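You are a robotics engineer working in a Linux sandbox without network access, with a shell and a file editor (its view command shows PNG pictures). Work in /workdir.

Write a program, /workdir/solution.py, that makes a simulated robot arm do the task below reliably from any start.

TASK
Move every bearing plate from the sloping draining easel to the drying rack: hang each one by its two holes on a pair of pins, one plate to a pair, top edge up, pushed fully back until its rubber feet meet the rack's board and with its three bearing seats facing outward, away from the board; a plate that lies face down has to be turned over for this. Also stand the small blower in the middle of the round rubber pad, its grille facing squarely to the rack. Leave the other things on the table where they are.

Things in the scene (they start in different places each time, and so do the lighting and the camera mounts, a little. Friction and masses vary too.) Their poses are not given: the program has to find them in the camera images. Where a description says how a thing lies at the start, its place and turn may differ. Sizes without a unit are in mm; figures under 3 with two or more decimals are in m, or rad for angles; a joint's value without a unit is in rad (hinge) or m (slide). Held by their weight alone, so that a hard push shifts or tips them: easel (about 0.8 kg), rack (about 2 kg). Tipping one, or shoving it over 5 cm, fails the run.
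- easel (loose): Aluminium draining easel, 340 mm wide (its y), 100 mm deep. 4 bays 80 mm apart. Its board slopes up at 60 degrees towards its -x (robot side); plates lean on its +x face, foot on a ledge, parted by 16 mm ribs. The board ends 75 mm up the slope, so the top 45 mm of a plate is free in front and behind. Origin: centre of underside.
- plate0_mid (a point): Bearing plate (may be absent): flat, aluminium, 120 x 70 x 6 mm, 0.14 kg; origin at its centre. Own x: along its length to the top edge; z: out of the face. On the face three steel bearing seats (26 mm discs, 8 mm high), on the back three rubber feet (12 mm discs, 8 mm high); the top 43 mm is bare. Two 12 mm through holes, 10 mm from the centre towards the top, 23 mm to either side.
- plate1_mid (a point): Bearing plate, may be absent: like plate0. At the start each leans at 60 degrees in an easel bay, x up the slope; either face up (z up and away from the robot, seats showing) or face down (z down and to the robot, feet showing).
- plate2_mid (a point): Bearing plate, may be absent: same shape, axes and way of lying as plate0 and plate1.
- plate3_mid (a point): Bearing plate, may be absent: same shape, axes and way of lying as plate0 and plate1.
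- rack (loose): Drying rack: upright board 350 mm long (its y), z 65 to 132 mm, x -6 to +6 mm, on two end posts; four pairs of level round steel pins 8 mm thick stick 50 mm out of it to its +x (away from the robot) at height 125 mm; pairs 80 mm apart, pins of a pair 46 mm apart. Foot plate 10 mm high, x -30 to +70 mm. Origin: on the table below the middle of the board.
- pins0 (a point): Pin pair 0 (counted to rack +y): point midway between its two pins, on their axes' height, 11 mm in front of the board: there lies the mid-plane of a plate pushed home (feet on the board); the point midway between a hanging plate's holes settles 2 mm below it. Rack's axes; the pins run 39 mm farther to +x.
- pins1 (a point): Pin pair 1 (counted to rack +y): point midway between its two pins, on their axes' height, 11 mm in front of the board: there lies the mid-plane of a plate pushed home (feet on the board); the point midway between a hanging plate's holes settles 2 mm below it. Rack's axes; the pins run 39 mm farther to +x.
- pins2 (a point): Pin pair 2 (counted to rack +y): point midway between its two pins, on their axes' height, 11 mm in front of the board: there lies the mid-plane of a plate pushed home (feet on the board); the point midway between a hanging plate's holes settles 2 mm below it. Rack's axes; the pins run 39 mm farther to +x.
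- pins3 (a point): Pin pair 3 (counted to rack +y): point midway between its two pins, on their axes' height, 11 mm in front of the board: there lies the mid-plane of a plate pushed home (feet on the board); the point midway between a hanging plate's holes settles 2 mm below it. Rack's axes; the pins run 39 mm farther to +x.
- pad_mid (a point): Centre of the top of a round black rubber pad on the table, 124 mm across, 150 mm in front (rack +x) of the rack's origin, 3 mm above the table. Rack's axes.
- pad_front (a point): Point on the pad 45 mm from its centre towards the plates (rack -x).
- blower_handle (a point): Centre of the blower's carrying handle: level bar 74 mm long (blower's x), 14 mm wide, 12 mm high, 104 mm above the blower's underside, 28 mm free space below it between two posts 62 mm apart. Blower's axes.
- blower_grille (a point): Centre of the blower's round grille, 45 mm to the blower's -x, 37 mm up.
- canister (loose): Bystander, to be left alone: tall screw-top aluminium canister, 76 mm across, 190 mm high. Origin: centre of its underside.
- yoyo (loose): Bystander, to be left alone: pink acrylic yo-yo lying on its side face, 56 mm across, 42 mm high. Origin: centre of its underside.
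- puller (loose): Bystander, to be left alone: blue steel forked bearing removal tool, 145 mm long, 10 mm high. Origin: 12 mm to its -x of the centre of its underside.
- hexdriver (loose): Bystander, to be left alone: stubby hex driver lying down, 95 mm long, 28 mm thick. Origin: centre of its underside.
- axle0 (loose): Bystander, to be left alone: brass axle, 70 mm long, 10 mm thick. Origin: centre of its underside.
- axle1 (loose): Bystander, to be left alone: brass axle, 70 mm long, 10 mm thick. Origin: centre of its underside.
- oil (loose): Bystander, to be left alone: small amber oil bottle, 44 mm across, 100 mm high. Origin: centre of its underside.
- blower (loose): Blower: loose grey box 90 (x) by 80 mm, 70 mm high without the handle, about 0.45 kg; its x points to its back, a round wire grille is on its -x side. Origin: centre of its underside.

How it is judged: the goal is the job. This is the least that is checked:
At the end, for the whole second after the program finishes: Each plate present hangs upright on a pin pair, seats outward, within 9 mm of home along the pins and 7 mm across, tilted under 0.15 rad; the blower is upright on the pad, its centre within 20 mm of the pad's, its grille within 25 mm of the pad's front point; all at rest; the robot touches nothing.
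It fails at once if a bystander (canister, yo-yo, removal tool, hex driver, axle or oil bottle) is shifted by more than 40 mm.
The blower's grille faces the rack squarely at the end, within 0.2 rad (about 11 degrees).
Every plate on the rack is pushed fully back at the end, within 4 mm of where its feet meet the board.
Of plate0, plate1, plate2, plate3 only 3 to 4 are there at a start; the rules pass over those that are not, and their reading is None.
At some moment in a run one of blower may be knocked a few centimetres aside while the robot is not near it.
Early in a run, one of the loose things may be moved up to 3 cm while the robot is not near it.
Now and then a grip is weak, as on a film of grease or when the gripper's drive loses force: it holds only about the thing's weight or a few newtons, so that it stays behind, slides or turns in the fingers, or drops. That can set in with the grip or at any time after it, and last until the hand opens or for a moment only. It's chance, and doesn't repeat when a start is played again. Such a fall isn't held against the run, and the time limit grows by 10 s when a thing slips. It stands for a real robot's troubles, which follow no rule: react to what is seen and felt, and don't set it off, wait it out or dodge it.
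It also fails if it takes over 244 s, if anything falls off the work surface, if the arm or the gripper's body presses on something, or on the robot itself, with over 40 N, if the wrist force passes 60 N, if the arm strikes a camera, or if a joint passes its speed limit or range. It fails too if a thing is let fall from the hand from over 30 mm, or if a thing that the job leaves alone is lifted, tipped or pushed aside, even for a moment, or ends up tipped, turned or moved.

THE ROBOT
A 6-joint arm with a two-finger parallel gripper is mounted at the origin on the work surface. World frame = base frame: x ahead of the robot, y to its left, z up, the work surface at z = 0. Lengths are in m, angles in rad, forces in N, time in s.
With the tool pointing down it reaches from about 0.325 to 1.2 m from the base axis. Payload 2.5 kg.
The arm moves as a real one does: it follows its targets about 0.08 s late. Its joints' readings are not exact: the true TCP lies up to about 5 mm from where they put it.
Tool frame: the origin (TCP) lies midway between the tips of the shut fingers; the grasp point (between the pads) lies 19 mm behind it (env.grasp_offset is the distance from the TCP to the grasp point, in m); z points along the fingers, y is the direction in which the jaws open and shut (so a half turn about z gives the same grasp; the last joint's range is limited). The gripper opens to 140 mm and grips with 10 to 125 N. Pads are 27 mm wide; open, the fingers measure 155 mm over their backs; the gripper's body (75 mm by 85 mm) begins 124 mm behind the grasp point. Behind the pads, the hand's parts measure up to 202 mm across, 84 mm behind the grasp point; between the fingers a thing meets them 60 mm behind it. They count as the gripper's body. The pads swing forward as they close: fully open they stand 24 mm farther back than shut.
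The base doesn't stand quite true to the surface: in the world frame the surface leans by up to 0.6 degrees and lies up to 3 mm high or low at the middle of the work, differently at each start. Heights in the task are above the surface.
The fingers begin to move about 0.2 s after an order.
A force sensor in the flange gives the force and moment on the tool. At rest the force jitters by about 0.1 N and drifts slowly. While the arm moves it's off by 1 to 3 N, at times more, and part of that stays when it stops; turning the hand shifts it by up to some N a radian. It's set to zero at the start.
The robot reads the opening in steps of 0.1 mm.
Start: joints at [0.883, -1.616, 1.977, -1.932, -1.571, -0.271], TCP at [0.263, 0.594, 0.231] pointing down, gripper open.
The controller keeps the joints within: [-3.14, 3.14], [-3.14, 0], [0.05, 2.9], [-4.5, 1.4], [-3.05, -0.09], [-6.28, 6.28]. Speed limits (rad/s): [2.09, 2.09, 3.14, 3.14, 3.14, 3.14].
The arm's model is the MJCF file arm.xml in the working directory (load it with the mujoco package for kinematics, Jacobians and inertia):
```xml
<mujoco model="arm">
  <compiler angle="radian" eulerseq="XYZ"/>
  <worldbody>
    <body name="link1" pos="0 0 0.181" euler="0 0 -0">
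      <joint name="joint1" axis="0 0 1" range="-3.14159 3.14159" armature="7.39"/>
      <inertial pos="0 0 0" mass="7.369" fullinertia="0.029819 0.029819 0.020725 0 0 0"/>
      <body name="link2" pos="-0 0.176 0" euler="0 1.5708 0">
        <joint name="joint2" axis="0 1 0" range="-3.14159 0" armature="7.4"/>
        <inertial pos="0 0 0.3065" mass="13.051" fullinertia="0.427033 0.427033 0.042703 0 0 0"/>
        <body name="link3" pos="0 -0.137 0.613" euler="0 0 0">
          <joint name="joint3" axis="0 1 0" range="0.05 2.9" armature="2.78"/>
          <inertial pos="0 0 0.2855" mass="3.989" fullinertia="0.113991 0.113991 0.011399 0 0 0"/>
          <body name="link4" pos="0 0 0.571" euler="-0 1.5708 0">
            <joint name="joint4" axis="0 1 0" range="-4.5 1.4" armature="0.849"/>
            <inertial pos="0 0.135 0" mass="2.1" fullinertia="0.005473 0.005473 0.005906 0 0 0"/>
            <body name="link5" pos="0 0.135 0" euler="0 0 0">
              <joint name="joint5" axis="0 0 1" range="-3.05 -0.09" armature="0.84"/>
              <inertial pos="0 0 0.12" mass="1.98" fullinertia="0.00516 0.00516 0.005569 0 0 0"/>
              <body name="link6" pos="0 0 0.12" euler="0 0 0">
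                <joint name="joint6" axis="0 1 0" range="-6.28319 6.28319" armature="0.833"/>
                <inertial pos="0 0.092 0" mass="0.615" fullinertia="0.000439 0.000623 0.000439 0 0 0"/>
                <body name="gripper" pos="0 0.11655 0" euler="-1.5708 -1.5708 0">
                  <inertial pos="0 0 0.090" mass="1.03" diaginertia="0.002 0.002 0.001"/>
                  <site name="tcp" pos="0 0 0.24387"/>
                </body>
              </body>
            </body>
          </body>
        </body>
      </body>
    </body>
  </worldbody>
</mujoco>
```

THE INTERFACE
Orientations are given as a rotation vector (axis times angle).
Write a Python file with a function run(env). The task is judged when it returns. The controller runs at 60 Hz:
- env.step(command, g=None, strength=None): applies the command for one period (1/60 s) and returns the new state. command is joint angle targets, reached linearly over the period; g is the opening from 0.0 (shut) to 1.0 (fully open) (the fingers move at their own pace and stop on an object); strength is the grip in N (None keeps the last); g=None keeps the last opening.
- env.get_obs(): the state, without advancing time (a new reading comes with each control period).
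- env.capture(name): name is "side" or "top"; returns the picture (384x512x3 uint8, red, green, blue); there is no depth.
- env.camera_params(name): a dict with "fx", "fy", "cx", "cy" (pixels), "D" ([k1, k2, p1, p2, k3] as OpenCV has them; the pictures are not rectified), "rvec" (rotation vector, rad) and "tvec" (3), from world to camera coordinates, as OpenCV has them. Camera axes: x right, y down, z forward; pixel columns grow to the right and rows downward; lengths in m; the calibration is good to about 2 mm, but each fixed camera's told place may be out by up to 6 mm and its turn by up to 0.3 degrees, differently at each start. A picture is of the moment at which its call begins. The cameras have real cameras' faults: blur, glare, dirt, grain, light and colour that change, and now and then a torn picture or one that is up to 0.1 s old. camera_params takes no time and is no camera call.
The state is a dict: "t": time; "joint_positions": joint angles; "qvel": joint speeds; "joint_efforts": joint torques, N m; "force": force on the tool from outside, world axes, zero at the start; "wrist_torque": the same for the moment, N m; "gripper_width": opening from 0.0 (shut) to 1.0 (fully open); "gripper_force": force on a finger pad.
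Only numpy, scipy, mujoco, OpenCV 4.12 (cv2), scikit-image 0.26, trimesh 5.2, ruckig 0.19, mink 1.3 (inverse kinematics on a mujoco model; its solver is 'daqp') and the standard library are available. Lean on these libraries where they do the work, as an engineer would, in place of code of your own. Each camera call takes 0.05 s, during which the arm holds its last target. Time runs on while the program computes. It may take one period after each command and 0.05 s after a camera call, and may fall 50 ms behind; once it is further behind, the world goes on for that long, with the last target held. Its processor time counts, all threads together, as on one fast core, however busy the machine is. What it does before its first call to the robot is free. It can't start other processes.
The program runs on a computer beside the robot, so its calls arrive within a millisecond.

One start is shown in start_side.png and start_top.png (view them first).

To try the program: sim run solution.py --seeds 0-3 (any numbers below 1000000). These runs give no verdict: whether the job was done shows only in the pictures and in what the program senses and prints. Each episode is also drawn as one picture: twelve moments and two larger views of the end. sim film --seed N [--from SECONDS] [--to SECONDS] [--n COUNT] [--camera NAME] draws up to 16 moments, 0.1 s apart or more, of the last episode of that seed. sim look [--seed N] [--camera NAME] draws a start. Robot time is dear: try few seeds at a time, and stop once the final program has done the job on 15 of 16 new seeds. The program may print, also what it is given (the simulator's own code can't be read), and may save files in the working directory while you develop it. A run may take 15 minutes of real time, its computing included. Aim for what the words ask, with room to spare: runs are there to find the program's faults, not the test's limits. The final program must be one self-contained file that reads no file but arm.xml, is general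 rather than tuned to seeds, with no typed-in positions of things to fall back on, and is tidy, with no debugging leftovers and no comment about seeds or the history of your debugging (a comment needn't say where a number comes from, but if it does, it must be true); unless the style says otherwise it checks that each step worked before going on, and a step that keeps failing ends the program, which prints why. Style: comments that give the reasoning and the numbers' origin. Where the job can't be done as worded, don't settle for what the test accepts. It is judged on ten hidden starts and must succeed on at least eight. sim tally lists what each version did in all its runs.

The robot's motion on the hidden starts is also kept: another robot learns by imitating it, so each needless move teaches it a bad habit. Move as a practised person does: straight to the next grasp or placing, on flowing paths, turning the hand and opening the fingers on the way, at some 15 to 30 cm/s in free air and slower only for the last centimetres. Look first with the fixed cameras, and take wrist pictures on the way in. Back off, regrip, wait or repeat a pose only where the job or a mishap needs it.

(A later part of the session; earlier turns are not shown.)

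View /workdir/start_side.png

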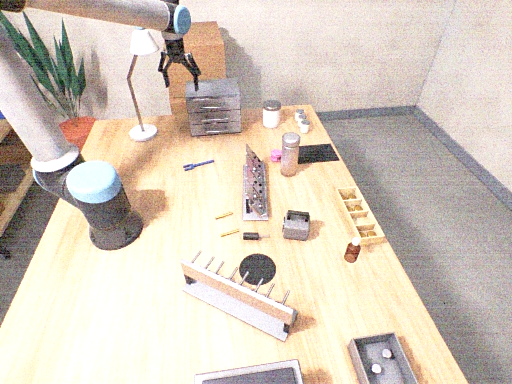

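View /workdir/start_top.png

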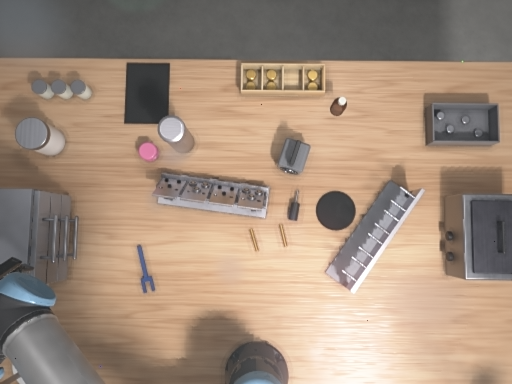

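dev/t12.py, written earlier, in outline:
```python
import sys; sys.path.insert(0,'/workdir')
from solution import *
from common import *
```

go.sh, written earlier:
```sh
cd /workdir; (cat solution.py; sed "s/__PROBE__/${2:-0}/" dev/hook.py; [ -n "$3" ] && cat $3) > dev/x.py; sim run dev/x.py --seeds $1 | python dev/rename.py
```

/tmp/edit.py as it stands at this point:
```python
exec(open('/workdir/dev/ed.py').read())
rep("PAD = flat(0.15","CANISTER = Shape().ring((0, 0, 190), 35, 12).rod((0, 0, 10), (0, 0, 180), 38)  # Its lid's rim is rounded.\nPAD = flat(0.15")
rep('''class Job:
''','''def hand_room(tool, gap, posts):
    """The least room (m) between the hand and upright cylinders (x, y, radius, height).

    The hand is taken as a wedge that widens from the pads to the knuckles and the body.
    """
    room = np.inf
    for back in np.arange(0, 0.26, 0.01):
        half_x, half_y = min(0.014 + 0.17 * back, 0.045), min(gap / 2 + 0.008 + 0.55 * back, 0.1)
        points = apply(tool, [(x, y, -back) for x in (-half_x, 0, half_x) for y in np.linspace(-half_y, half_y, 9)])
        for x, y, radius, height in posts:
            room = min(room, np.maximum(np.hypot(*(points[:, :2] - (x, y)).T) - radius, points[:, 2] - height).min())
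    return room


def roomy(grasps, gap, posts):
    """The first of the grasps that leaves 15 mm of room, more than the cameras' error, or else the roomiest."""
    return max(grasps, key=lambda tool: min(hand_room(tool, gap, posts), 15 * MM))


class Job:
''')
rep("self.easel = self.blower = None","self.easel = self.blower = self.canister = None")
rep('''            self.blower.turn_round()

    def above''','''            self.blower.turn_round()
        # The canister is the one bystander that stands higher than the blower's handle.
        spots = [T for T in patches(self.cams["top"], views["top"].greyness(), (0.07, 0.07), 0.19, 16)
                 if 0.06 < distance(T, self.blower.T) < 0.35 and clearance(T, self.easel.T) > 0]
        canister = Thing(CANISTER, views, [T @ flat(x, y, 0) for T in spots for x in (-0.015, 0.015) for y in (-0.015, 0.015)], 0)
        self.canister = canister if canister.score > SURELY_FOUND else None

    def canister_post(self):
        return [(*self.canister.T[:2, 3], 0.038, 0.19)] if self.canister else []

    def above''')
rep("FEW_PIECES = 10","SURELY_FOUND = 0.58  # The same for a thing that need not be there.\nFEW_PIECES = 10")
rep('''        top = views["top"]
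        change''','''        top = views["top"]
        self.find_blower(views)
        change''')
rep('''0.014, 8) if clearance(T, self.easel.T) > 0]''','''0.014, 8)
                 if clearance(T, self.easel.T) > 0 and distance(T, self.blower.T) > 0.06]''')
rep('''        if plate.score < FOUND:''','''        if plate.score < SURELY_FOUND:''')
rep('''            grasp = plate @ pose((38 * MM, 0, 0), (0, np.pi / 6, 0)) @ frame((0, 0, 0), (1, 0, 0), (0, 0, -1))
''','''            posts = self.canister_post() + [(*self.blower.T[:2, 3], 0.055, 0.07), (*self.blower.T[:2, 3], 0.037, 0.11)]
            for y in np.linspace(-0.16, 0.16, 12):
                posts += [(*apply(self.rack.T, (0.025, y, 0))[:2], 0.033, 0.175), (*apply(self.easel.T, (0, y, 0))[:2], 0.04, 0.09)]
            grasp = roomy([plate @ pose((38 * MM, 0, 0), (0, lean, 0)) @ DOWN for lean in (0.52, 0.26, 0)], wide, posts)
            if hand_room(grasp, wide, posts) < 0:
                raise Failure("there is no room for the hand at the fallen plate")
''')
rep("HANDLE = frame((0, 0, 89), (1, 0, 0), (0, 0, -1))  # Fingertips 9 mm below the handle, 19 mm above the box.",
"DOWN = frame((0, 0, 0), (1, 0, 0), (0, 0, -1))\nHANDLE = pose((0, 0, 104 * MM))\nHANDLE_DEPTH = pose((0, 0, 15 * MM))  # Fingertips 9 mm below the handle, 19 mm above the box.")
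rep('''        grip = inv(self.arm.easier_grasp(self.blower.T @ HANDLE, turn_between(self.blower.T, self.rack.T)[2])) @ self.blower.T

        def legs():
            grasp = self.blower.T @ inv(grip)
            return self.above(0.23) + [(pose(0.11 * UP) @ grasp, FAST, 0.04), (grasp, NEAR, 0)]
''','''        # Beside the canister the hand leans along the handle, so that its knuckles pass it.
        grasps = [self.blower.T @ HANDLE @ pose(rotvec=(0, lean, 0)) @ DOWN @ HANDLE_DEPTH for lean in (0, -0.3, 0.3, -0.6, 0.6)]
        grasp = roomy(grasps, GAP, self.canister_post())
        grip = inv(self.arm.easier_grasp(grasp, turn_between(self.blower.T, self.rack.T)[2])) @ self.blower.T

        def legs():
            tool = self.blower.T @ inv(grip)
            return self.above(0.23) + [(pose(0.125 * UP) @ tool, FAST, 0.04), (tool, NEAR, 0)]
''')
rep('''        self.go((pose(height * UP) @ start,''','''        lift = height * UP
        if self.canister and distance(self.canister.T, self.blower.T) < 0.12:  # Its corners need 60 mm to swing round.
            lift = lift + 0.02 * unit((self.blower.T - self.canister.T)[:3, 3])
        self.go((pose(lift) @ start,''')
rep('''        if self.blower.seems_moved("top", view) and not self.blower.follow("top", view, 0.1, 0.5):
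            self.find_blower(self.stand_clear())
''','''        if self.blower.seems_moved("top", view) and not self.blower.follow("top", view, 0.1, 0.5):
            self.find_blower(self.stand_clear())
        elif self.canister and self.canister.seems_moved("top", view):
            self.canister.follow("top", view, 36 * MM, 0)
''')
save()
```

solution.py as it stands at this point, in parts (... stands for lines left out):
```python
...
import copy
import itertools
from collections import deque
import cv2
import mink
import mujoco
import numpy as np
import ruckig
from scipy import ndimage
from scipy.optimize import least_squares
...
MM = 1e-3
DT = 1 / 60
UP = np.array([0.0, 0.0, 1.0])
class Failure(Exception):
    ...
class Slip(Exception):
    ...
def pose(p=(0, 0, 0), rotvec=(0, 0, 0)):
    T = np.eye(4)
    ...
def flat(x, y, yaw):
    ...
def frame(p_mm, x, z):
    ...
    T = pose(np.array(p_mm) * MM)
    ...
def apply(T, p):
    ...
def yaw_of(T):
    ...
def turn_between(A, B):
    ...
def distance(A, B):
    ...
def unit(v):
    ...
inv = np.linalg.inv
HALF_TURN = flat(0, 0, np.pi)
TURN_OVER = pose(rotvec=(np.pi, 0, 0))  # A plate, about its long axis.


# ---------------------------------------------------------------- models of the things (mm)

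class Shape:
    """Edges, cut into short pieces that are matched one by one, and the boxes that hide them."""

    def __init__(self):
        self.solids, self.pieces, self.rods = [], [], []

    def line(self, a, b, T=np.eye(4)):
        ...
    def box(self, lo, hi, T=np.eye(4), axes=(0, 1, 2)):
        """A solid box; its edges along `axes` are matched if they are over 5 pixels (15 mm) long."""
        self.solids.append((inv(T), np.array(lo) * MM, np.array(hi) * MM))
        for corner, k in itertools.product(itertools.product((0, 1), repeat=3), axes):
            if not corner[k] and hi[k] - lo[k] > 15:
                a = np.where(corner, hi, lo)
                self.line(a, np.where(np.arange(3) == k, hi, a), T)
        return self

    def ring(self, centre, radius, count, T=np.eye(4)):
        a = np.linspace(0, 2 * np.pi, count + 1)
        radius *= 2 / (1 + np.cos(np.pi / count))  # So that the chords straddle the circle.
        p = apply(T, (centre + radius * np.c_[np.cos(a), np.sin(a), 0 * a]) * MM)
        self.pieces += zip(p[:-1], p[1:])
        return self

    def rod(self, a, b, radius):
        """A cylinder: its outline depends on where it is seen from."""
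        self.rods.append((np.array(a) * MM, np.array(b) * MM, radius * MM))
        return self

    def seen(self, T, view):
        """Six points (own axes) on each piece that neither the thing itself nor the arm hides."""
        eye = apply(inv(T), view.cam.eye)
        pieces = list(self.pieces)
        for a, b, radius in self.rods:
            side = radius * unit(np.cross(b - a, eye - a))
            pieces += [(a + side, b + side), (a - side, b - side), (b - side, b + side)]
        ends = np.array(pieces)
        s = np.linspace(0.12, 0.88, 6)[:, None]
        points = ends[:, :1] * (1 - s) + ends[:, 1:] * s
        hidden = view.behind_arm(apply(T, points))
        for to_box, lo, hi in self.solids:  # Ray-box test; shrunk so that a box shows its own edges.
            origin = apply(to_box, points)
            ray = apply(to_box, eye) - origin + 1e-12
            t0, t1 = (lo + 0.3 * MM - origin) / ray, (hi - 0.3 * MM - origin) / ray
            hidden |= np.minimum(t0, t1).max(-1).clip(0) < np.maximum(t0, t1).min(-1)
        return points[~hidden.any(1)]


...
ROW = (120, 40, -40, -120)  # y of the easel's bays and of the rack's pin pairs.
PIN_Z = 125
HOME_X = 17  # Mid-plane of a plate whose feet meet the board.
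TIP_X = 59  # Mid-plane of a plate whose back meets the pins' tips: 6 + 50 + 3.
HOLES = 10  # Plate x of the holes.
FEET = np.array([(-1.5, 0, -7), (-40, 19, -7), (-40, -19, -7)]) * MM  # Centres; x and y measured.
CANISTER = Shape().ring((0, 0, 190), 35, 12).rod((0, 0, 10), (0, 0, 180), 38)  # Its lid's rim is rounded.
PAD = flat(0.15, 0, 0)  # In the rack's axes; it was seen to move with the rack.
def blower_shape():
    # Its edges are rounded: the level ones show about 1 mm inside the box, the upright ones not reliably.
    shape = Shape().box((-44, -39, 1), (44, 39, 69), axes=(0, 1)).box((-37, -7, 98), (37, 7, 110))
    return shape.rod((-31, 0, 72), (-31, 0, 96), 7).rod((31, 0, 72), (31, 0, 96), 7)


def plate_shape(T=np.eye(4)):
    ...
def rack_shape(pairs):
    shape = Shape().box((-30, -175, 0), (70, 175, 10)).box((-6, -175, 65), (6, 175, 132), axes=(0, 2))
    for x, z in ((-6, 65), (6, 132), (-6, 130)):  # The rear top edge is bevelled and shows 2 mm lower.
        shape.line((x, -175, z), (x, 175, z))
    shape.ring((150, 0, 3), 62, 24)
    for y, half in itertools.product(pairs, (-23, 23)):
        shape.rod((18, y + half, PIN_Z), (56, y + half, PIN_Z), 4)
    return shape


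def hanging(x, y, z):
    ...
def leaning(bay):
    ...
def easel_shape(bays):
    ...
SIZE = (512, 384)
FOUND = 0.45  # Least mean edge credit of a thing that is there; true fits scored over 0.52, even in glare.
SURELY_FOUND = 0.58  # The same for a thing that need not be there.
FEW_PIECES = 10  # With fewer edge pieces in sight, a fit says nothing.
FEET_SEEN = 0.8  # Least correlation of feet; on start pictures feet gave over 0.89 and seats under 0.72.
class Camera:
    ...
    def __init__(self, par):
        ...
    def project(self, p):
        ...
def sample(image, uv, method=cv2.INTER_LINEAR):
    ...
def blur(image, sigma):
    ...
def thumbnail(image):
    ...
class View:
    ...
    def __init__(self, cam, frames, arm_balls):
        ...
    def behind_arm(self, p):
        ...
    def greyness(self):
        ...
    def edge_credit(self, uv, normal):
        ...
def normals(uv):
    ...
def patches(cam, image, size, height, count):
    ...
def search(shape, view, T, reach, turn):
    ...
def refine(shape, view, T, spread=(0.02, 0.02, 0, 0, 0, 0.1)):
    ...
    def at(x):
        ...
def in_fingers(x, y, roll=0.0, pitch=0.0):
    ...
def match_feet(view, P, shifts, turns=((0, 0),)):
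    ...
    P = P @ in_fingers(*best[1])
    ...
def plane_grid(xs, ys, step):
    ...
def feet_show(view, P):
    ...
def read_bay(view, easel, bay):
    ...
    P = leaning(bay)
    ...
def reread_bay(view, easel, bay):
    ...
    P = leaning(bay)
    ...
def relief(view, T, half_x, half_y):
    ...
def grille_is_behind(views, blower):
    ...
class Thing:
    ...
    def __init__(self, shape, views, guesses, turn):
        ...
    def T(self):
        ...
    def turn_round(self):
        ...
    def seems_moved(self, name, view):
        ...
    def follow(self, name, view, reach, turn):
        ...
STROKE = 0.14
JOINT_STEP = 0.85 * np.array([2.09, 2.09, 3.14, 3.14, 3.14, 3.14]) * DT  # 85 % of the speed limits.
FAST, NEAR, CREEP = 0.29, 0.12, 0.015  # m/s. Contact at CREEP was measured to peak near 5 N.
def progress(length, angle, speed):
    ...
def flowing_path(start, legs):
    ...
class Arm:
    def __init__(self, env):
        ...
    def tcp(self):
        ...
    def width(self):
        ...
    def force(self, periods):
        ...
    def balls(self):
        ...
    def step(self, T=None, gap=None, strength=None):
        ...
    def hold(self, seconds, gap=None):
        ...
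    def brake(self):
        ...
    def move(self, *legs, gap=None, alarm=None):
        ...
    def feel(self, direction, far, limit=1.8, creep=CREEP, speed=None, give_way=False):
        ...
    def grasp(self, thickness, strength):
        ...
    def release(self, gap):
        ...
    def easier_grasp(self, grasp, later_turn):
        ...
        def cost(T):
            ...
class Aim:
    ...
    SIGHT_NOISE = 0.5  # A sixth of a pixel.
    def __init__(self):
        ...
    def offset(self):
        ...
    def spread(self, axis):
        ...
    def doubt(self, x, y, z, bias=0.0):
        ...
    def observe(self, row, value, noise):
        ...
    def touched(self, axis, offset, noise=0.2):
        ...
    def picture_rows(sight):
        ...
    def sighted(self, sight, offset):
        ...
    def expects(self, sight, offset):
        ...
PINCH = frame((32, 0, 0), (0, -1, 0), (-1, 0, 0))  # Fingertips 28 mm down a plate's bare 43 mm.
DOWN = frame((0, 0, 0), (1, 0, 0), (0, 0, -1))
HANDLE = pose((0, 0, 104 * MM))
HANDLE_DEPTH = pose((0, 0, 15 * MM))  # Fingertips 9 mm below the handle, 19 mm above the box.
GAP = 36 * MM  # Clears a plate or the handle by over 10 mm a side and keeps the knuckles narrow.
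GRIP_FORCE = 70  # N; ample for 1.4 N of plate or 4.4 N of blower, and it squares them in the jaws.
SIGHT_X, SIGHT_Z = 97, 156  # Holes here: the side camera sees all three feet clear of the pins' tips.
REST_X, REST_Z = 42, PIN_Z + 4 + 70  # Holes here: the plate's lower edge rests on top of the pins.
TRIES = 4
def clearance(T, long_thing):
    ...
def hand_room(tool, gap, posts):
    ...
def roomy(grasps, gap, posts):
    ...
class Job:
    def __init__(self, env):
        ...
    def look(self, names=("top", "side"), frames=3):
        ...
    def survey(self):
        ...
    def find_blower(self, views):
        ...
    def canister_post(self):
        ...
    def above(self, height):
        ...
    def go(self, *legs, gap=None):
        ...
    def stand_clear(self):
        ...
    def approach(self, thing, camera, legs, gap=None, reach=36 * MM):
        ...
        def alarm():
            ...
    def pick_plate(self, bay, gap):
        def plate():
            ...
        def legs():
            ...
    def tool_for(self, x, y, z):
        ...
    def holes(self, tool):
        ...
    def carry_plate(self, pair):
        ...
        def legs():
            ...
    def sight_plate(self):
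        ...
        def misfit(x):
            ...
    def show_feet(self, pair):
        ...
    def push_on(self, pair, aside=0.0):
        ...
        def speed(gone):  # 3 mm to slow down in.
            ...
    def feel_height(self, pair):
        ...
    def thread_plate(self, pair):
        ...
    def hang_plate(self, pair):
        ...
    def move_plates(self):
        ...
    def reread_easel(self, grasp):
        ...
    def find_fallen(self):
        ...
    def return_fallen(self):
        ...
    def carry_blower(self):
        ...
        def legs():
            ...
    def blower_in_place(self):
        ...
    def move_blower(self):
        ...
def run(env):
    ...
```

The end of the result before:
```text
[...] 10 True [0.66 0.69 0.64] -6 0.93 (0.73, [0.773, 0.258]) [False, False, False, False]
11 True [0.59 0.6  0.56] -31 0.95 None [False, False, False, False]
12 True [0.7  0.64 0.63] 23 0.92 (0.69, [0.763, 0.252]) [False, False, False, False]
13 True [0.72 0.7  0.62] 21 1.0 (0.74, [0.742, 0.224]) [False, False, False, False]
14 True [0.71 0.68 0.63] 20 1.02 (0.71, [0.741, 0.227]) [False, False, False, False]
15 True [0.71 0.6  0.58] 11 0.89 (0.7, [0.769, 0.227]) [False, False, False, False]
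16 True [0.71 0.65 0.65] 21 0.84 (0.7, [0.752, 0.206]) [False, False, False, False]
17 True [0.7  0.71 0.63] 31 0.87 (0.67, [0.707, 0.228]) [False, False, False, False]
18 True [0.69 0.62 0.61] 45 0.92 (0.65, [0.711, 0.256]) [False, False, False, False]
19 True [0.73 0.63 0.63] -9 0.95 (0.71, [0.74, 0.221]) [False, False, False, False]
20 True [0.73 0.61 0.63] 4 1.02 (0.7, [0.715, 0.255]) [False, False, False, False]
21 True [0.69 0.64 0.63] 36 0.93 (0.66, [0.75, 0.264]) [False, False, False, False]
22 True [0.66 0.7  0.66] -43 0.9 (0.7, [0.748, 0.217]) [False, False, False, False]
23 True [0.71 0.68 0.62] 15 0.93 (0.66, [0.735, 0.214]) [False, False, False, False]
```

```bash
cd /workdir; time bash dev/go.sh 19,3,17,18,21,23,24,25 | grep -v "sight_plate.*True\|pick_plate.*True\|survey\|printed\|FILE" | cut -c1-170
```

```text
seed 19: ran (55.35 s, 0.65 s of it while the program computed)
  peaks (forces smoothed over 0.04 s; joint_speed as a share of its limit): {'wrist_N': 10.21, 'joint_speed': 0.83}
    9.2 feel_height [120]  aim [0.  0.  2.5 0.  1. ] w3.3
    12.4 push_on [120] True aim [5.4 2.4 2.5 0.2 1.6] w3.3
    22.7 push_on [40] True aim [ 5.3 -6.6  2.6  0.2  1.6] w3.4
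    32.9 push_on [-40] True aim [ 5.5 -4.6  2.4  0.1  1.5] w3.4
       follow ['blower'] [41.6 22.5] -0.259 True
       follow [] [5.2 6.9] 0.008 True
    something seems to have moved; looking again
       follow ['blower'] [7.2 8.1] -0.109 True
    the hand met something in its way
    the blower is not in the hand
    blower: 9 mm from the pad's centre, turned -0.02 rad, fit 0.72
    50.1 move_blower []  aim [ 5.5 -4.6  2.2  0.2  1.6] w36.0
    END t 50.1
    VERDICT blower [10.3 -5.9] 0.029
seed 3: ran (64.35 s, 0.52 s of it while the program computed)
  peaks (forces smoothed over 0.04 s; joint_speed as a share of its limit): {'wrist_N': 11.03, 'joint_speed': 0.57}
    9.2 feel_height [120]  aim [ 0.   0.  -1.3  0.   1. ] w3.8
    the plate may have shifted in the fingers
       shift [ 2.4 11.9 -0. ] [ 0.    -0.     0.081] weak False
    12.8 feel_height [120]  aim [ 0.2  0.1 -2.8  0.   1. ] w3.8
    15.9 push_on [120] True aim [-0.2 -0.4 -2.8  0.   1.1] w3.8
    26.1 feel_height [40]  aim [0.  0.  1.4 0.  1. ] w3.3
    29.3 push_on [40] True aim [  0.3 -15.3   1.4   0.    0.6] w3.3
    39.7 push_on [-40] True aim [-0.5  2.3  1.3 -0.2  0.4] w3.2
    something seems to have moved; looking again
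       follow ['easel'] [3.1 1.3] -0.006 True
    50.4 push_on [-120] True aim [-0.9 -0.5  0.2 -0.2  0.2] w3.3
       follow ['blower'] [-52.3  -4.6] 0.025 True
    blower: 8 mm from the pad's centre, turned 0.00 rad, fit 0.72
    58.9 move_blower []  aim [-0.9 -0.5  0.5 -0.2  0.1] w36.0
    END t 58.9
    VERDICT blower [-1.4 -1.8] 0.036
seed 17: ran (57.58 s, 0.53 s of it while the program computed)
  peaks (forces smoothed over 0.04 s; joint_speed as a share of its limit): {'wrist_N': 6.87, 'joint_speed': 0.5}
    9.5 feel_height [120]  aim [0. 0. 1. 0. 1.] w3.3
    12.6 push_on [120] True aim [ 0.4 -4.6  1.   0.1  1.1] w3.3
    23.3 push_on [40] True aim [ 1.4 -3.3  1.  -0.1  0.9] w4.1
    33.8 push_on [-40] True aim [ 1.7  5.4  1.1 -0.2  0.9] w3.3
    44.2 push_on [-120] True aim [ 1.8 10.5  0.2 -0.3  0.8] w3.3
       follow ['blower'] [-27.8 -39.6] 0.115 True
    blower: 8 mm from the pad's centre, turned -0.01 rad, fit 0.71
    52.1 move_blower []  aim [ 1.8 10.6 -0.1 -0.3  0.9] w36.0
    END t 52.1
    VERDICT blower [-0.4  1.3] -0.005
seed 18: ran (68.45 s, 0.53 s of it while the program computed)
  peaks (forces smoothed over 0.04 s; joint_speed as a share of its limit): {'wrist_N': 7.72, 'joint_speed': 0.53}
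    9.3 feel_height [120]  aim [0.  0.  0.7 0.  1. ] w3.2
    the plate may have shifted in the fingers
       shift [ 6.1 12.4  0. ] [-0.    -0.     0.044] weak True
    12.2 feel_height [120]  aim [ 7.8  4.1 -9.5  0.1  1.4] w3.2
    15.3 push_on [120] True aim [ 6.9  3.8 -9.5  0.2  1.8] w3.2
    24.8 feel_height [40]  aim [ 0.   0.  -3.3  0.   1. ] w3.2
    28.0 push_on [40] True aim [ 6.9  8.2 -3.2  0.   1.5] w3.2
    37.5 feel_height [-40]  aim [ 0.   0.  -0.5  0.   1. ] w3.4
    40.6 push_on [-40] True aim [ 7.6  6.  -0.5  0.2  2.2] w3.5
    the plate may have shifted in the fingers
       shift [-1. 18.  0.] [0. 0. 0.] weak False
    51.3 feel_height [-120]  aim [ 5.5  5.8 -0.2  0.2  1.7] w3.4
    54.3 push_on [-120] True aim [ 6.1  5.9 -0.2  0.1  1.4] w3.4
       follow ['blower'] [71.5  4.9] -0.014 True
    blower: 5 mm from the pad's centre, turned 0.00 rad, fit 0.72
    63.1 move_blower []  aim [ 6.1  5.9 -0.2  0.1  1.4] w36.0
    END t 63.1
    VERDICT blower [-1.4  0.3] 0.004
seed 21: ran (52.0 s, 0.43 s of it while the program computed)
  peaks (forces smoothed over 0.04 s; joint_speed as a share of its limit): {'wrist_N': 4.83, 'joint_speed': 0.79}
    9.2 feel_height [120]  aim [ 0.   0.  -3.5  0.   1. ] w3.3
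    12.3 push_on [120] True aim [ 2.8 -1.5 -3.5  0.2  1.3] w3.3
    22.7 push_on [40] True aim [ 3.7  1.9 -3.2  0.2  1.6] w3.4
    33.0 push_on [-40] True aim [ 2.7 -3.5 -3.   0.2  1.4] w3.3
    40.6 sight_plate [] False aim [ 2.7 -3.5 -2.7  0.2  1.2] w3.4
    41.8 sight_plate [] False aim [ 2.7 -3.5 -2.7  0.2  1.2] w3.4
    no feet face the rack; turning the plate over
    44.7 sight_plate [] False aim [ 2.7 -3.5 -2.7  0.2  1.2] w3.4
    45.9 sight_plate [] False aim [ 2.7 -3.5 -2.7  0.2  1.2] w3.4
    stopped: the held plate's feet are not to be seen
    END t 45.9
    VERDICT blower [-6.3 18.9] 0.198
seed 23: ran (63.51 s, 0.57 s of it while the program computed)
  peaks (forces smoothed over 0.04 s; joint_speed as a share of its limit): {'wrist_N': 13.37, 'joint_speed': 0.45}
    9.0 feel_height [120]  aim [  0.    0.  -10.8   0.    1. ] w3.1
    the plate may have shifted in the fingers
       shift [-2.7 -2.1  0. ] [-0.     0.     0.065] weak False
    12.9 feel_height [120]  aim [-3.6 -2.2 -7.6 -0.   0.8] w3.1
    15.9 push_on [120] True aim [-3.8 -2.4 -7.5  0.1  1.2] w3.1
    25.9 feel_height [40]  aim [ 0.   0.  -5.3  0.   1. ] w3.3
    28.9 push_on [40] True aim [-3.2 -3.3 -5.2  0.1  1.1] w3.3
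    39.4 push_on [-40] True aim [-3.7 -2.8 -5.2  0.1  1.2] w3.2
    49.8 push_on [-120] True aim [-3.7 -2.2 -5.7 -0.   1. ] w3.2
       follow ['blower'] [-70.7  -2.4] 0.041 True
    blower: 7 mm from the pad's centre, turned -0.01 rad, fit 0.70
    57.8 move_blower []  aim [-3.7 -2.2 -5.8 -0.   1. ] w36.0
    END t 57.8
    VERDICT blower [-1.2  0.2] -0.013
seed 24: ran (54.94 s, 0.51 s of it while the program computed)
  peaks (forces smoothed over 0.04 s; joint_speed as a share of its limit): {'wrist_N': 10.04, 'joint_speed': 0.42}
    10.3 feel_height [120]  aim [0.  0.  3.5 0.  1. ] w3.3
    13.4 push_on [120] True aim [-1.   1.9  3.5 -0.   1.1] w3.3
    24.4 push_on [40] True aim [-1.  -0.3  3.4 -0.2  0.9] w3.3
    the plate may have shifted in the fingers
       shift [1.2 2.6 0. ] [0. 0. 0.] weak True
    35.4 feel_height [-40]  aim [ 0.5  0.7 -1.7 -0.1  1.2] w3.2
    38.2 push_on [-40] True aim [ 0.   0.5 -1.7 -0.   1.4] w3.2
       follow ['blower'] [-61.5  25.8] -0.001 True
    something seems to have moved; looking again
       follow ['blower'] [-9.7 -0.5] -0.073 True
    blower: 4 mm from the pad's centre, turned 0.01 rad, fit 0.67
    49.2 move_blower []  aim [ 0.   0.5 -1.6 -0.   1.4] w36.0
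    END t 49.2
    VERDICT blower [-6.3 -0.9] 0.018
seed 25: ran (50.13 s, 0.52 s of it while the program computed)
  peaks (forces smoothed over 0.04 s; joint_speed as a share of its limit): {'wrist_N': 5.36, 'joint_speed': 0.67}
    9.4 feel_height [120]  aim [ 0.   0.  -4.2  0.   1. ] w3.3
    12.6 push_on [120] True aim [ 1.4 -3.9 -4.2 -0.2  0.6] w3.3
    22.3 push_on [40] True aim [ 1.8  1.5 -4.1 -0.2  0.7] w3.3
    the plate may have shifted in the fingers
       shift [-2.4 -2.2  3.3] [ 0.     0.072 -0.   ] weak False
    33.4 feel_height [-40]  aim [-0.6  0.3  0.3 -0.3  0.1] w3.3
    36.1 push_on [-40] True aim [-2.   0.1  0.4 -0.2  0.8] w3.3
       follow ['blower'] [-14.8  19.9] -0.006 True
    blower: 4 mm from the pad's centre, turned -0.01 rad, fit 0.68
    44.4 move_blower []  aim [-2.   0.1  0.4 -0.2  0.8] w36.0
    END t 44.4
    VERDICT blower [ 2.1 -0.8] -0.083
seed 3 drawn, picture: /workdir/pics/film_67_3.png
seed 17 drawn, picture: /workdir/pics/film_67_17.png
seed 18 drawn, picture: /workdir/pics/film_67_18.png
seed 19 drawn, picture: /workdir/pics/film_67_19.png
seed 21 drawn, picture: /workdir/pics/film_67_21.png
seed 23 drawn, picture: /workdir/pics/film_67_23.png
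seed 24 drawn, picture: /workdir/pics/film_67_24.png
seed 25 drawn, picture: /workdir/pics/film_67_25.png
8 run

real	5m45.972s
user	0m0.113s
sys	0m0.031s
```

```bash
cd /workdir/dev; cat > t25.py <<'E'
from t12 import *
import os;os.chdir('/workdir')
no=np.zeros((0,4))
L=pickle.load(open('data/r_21.pkl','rb'));cam=Camera(L['par']['side']);r=[]
for e in [e for e in L['ev'] if e['name']=='sight_plate'][-5:]:
    V=View(cam,[p[2] for p in L['pics'][e['npic']-3:e['npic']]],no);ex=e['rack']['side']@pose(e['aim'][:3]*MM)@inv(e['R'])@e['tcp']@e['grip']
    print(match_feet(V,ex,plane_grid((-20,20),(-20,20),2))[::2])
    u,v=cam.project(ex[:3,3]).astype(int);r.append(zoom(cv2.remap(L['pics'][e['npic']-1][2],*cam.maps,1),u-30,v-30,u+30,v+30,6))
rows=[np.hstack(r)]
def draw(v,sh,T,im,col=(0,255,0)):
    u,w=v.cam.project(apply(T,(0,0,.05))).astype(int);im=zoom(cv2.remap(im,*v.cam.maps,1),u-30,w-30,u+30,w+30,6);im=(im*(130/im.mean())).clip(0,255).astype(np.uint8)
    for p in v.cam.project(apply(T,sh.seen(T,v)))[:,::2].reshape(-1,2): cv2.circle(im,tuple(((p-(u-30,w-30)+.5)*6).astype(int).tolist()),1,col,-1)
    return im
for s in(19,24,13,25):
    L=pickle.load(open(f'data/r_{s}.pkl','rb'));cam={n:Camera(L['par'][n]) for n in L['par']}
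    g=[x for x in L['ev'] if x['name']=='grasp'][-1]['tcp']@pose((0,0,-.015));G=flat(*g[:2,3],yaw_of(g))
    if abs(yaw_of(G))>1.6:G=G@HALF_TURN
    r=[];P=[p for p in L['pics'] if p[0]=='move_blower'];B=[p for p in L['pics'] if p[0]=='survey']
    V0={n:View(cam[n],[p[2] for p in B if p[1]==n],no) for n in cam}
    B0=Thing(blower_shape(),V0,[T@flat(0,0,a) for T in patches(cam['top'],V0['top'].greyness(),(.09,.08),.06,12) if distance(T,G)<.12 for a in(0,np.pi/2)],.3)
    print(s,'first',[(T[:2,3]*1e3,round(yaw_of(T),2)) for T in B0.seen.values()],'rack diff',(L['ev'][0]['rack']['side']-L['ev'][0]['rack']['top'])[:2,3]*1e3)
    for n in cam: r.append(draw(V0[n],blower_shape(),B0.seen[n],[p[2] for p in B if p[1]==n][0]))
    for n,p in(('top',P[0]),('side',[p for p in P if p[1]=='side'][0 if s!=13 else 1])):
        v=View(cam[n],[p[2]],no);sc,T=search(blower_shape(),v,G,.021,.3);T=refine(blower_shape(),v,T);r.append(draw(v,blower_shape(),T,p[2]));print('  ',n,T[:2,3]*1e3,round(yaw_of(T),2),sc)
    p=[p for p in L['pics'] if p[1]=='top'][-1];v=View(cam['top'],[p[2]],no);T=L['ev'][-1]['rack']['top']@PAD
    r.append(draw(v,blower_shape(),T,p[2]));rows.append(np.hstack(r))
cv2.imwrite('/tmp/a.png',np.vstack(rows))
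E
python t25.py
```

View /tmp/a.png

```text
((np.float64(0.0), np.float64(0.0), 0, 0), np.float64(0.9148954948942024))
((np.float64(0.002), np.float64(-0.002), 0, 0), np.float64(0.7219761698020312))
((np.float64(0.0), np.float64(-0.002), 0, 0), np.float64(0.8123774744945174))
((np.float64(0.01), np.float64(-0.012), 0, 0), np.float64(0.31884543353947264))
((np.float64(0.004), np.float64(0.006), 0, 0), np.float64(0.25297857707274185))
19 first [(array([661.9, 139.5]), np.float64(-0.18)), (array([658.5, 134.5]), np.float64(-0.14))] rack diff [-3.  -5.4]
   top [703.  164.2] -0.4 0.48023520794182845
   side [704.5 165.1] -0.39 0.6355285529176068
24 first [(array([605.9,  25.8]), np.float64(-0.03)), (array([617.5,  11.5]), np.float64(0.01))] rack diff [  2.8 -17.1]
   top [551.9  48.8] -0.04 0.6213304718222394
   side [545.9  36.2] -0.05 0.6897351410979471
13 first [(array([671.1,  55.3]), np.float64(0.34)), (array([662.8,  55.5]), np.float64(0.39))] rack diff [-8.3  1.4]
   top [690.3   6.4] 0.37 0.5299033223988897
   side [682.4   4.8] 0.36 0.6863073043427047
25 first [(array([ 667.8, -104.4]), np.float64(-0.12)), (array([675.9, -99.9]), np.float64(-0.14))] rack diff [4.2 7. ]
   top [653.2 -84.6] -0.13 0.5445755090099712
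   side [660.5 -81.1] -0.2 0.6433372333551086
```

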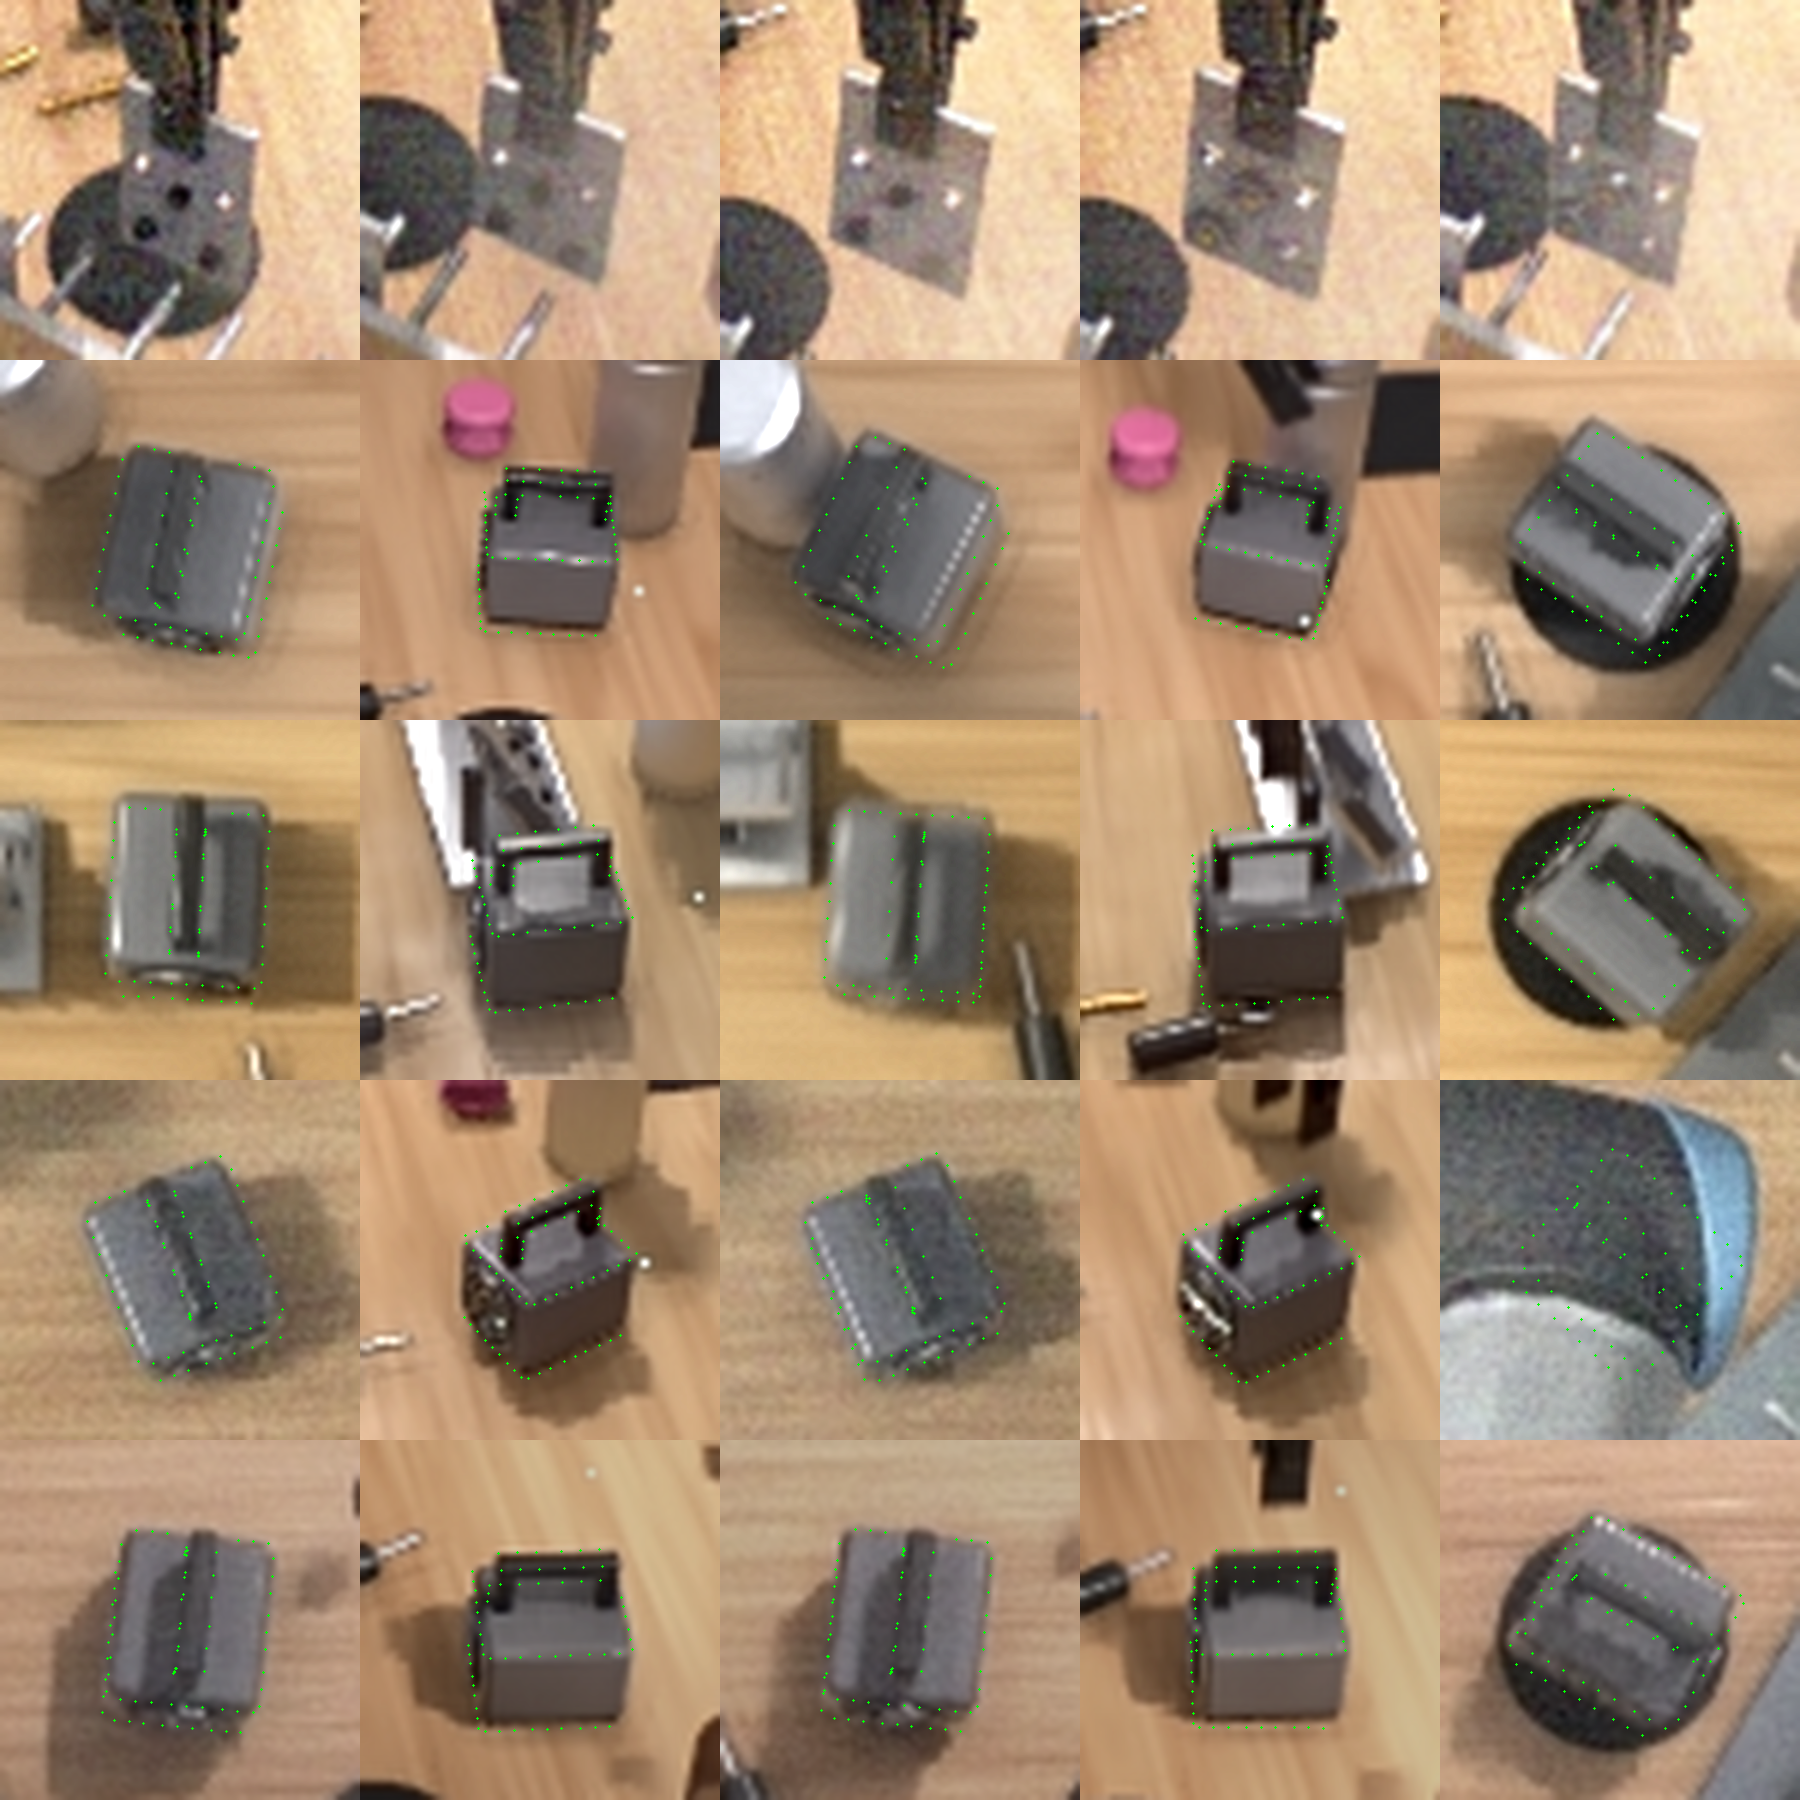

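```bash
cd /workdir; cat > /tmp/edit.py <<'E'
exec(open('/workdir/dev/ed.py').read())
rep('''        self.rods.append((np.array(a) * MM, np.array(b) * MM, radius * MM))
        return self
''','''        self.rods.append((np.array(a) * MM, np.array(b) * MM, radius * MM, tip))
        return self

    def rounded_box(self, lo, hi, radius):
        """A box with a cylinder along each edge, of whose outline the body hides the inner side."""
        inner = np.add(lo, radius), np.subtract(hi, radius)
        self.box(np.add(lo, 0.22 * radius), np.subtract(hi, 0.22 * radius), axes=())
        for a, b in box_edges(*inner, (0, 1, 2)):
            self.rod(a, (a + b) / 2, radius).rod((a + b) / 2, b, radius)
        return self
''')
rep('''def rod(self, a, b, radius):
        """A cylinder: its outline depends on where it is seen from."""''','''def rod(self, a, b, radius, tip=False):
        """A cylinder, whose outline depends on where it is seen from; `tip` adds its end at b."""''')
rep('''        for a, b, radius in self.rods:''','''        for a, b, radius, tip in self.rods:''')
rep("(a - side, b - side), (b - side, b + side)]","(a - side, b - side)] + [(b - side, b + side)] * tip")
rep("(56, y + half, PIN_Z), 4)","(56, y + half, PIN_Z), 4, tip=True)")
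rep("rod((0, 0, 10), (0, 0, 180), 38)","rod((0, 0, 10), (0, 0, 180), 38, tip=False)")
s=s.replace(", 38, tip=False)",", 38)")
between("        for corner, k in itertools.product(itertools","    def ring",'''        for a, b in box_edges(lo, hi, axes):
            if np.linalg.norm(b - a) > 15:
                self.line(a, b, T)
        return self

''')
rep('''class Shape:''','''def box_edges(lo, hi, axes):
    for corner, k in itertools.product(itertools.product((0, 1), repeat=3), axes):
        if not corner[k]:
            a = np.where(corner, hi, lo)
            yield a, np.where(np.arange(3) == k, hi, a)


class Shape:''')
between("    # Its edges are rounded: the level","    return shape.rod((-31",'''    shape = Shape().rounded_box((-45, -40, 0), (45, 40, 70), 8).box((-37, -7, 98), (37, 7, 110))
''')
save()
E
python /tmp/edit.py; cd dev; cat > t26.py <<'E'
from t12 import *
import os;os.chdir('/workdir')
no=np.zeros((0,4))
L=pickle.load(open('data/r_19.pkl','rb'));S=[x for x in L['steps'] if x[0]=='move_blower']
i=np.argmax([np.linalg.norm(x[1]['force']) for x in S]);T=S[i][2];print(S[i][1]['t'],S[i][1]['force'],T[:3,3]*1e3,T[:3,2].round(2).tolist(),T[:3,1].round(2).tolist())
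g=[x for x in L['ev'] if x['name']=='grasp'][-1]['tcp'];print(g[:3,3]*1e3,g[:3,2].round(2).tolist())
D=[]
for s in range(24):
    d=load(s);V={n:View(Camera(d['par'][n]),d[n][:3],no) for n in('top','side')};V1={n:View(Camera(d['par'][n]),d[n][3:],no) for n in('top','side')}
    lo=patches(V['top'].cam,V['top'].greyness(),(.1,.35),.02,3)
    R=Thing(rack_shape(ROW),V,[T@h@flat(-.015,0,0) for T in lo for h in(np.eye(4),HALF_TURN)],.06);E=Thing(easel_shape(ROW),V,[T for T in lo if distance(T,R.T)>.1],.06)
    sp=[T@flat(0,0,a) for T in patches(V['top'].cam,V['top'].greyness(),(.09,.08),.06,12) if min(clearance(T,R.T),clearance(T,E.T))>.02 for a in(0,np.pi/2)]
    D.append((V,sp,sum((x.seen['side']-x.seen['top'])[:2,3] for x in(R,E))/2))
def mk(r,crease=0,hr=0):
    sh=Shape().rounded_box((-45,-40,0),(45,40,70),r) if r else Shape().box((-44,-39,1),(44,39,69),axes=(0,1))
    if hr: sh.rod((-35,0,104),(0,0,104),7).rod((0,0,104),(35,0,104),7).box((-37,-5,99),(37,5,109),axes=())
    else: sh.box((-37,-7,98),(37,7,110))
    return sh.rod((-31,0,72),(-31,0,96),7).rod((31,0,72),(31,0,96),7)
for a in[(0,),(4,),(6,),(8,),(11,),(6,0,1),(8,0,1)]:
    o=[]
    for V,sp,df in D:
        c=sorted([Thing(mk(*a),V,[T],.3) for T in sp],key=lambda t:-t.score);B=c[0];second=max(x.score for x in c if distance(x.T,B.T)>.04)
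        q=max([x.score for x in c if distance(x.T,B.T)<.04 and abs(np.sin(yaw_of(x.T)-yaw_of(B.T)))>.5],default=0)
        o.append([*((B.seen['side']-B.seen['top'])[:2,3]-df)*1e3,np.degrees(yaw_of(B.seen['side'])-yaw_of(B.seen['top'])),B.scores['top']*100,B.scores['side']*100,(B.score-second)*100,(B.score-q)*100])
    print(a,'mean',np.mean(o,0),'std',np.std(o,0)[:3],'min',np.min(o,0)[3:])
E
OMP_NUM_THREADS=1 python t26.py
```

```text
37.5833 [-14.1  -1.4  27. ] [716.4 163.3 111.3] [0.49, -0.28, -0.83] [-0.5, -0.86, -0.0]
[710.8 166.1  92. ] [0.55, -0.14, -0.82]
(0,) mean [ 0.8 -1.6  0.1 58.4 68.2 17.7 15.9] std [2.1 3.3 2.3] min [41.4 60.4 11.5 13.1]
(4,) mean [-0.1  0.1  0.2 57.5 68.3 15.  15.3] std [2.7 3.  1.9] min [40.3 60.1  9.5 11.6]
(6,) mean [ 0.5  1.3  0.4 58.3 68.5 14.7 16. ] std [2.6 2.9 2.5] min [39.7 59.9  8.1 11.9]
(8,) mean [ 0.   0.6  0.6 58.8 68.7 14.5 16.4] std [2.6 4.3 2.9] min [40.  59.   8.4 11. ]
(11,) mean [ 0.1  0.8  1.  59.3 67.7 14.  15.8] std [3.3 4.7 3.3] min [40.1 57.3  6.5 10.4]
(6, 0, 1) mean [ 0.4  0.1  0.2 58.7 69.6 15.1 14.7] std [2.5 3.1 2.6] min [39.5 62.2  9.  10.2]
(8, 0, 1) mean [-0.1 -0.6  0.5 59.3 69.3 14.8 14.8] std [2.6 3.4 2.9] min [39.8 61.8  8.7 10.3]
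```

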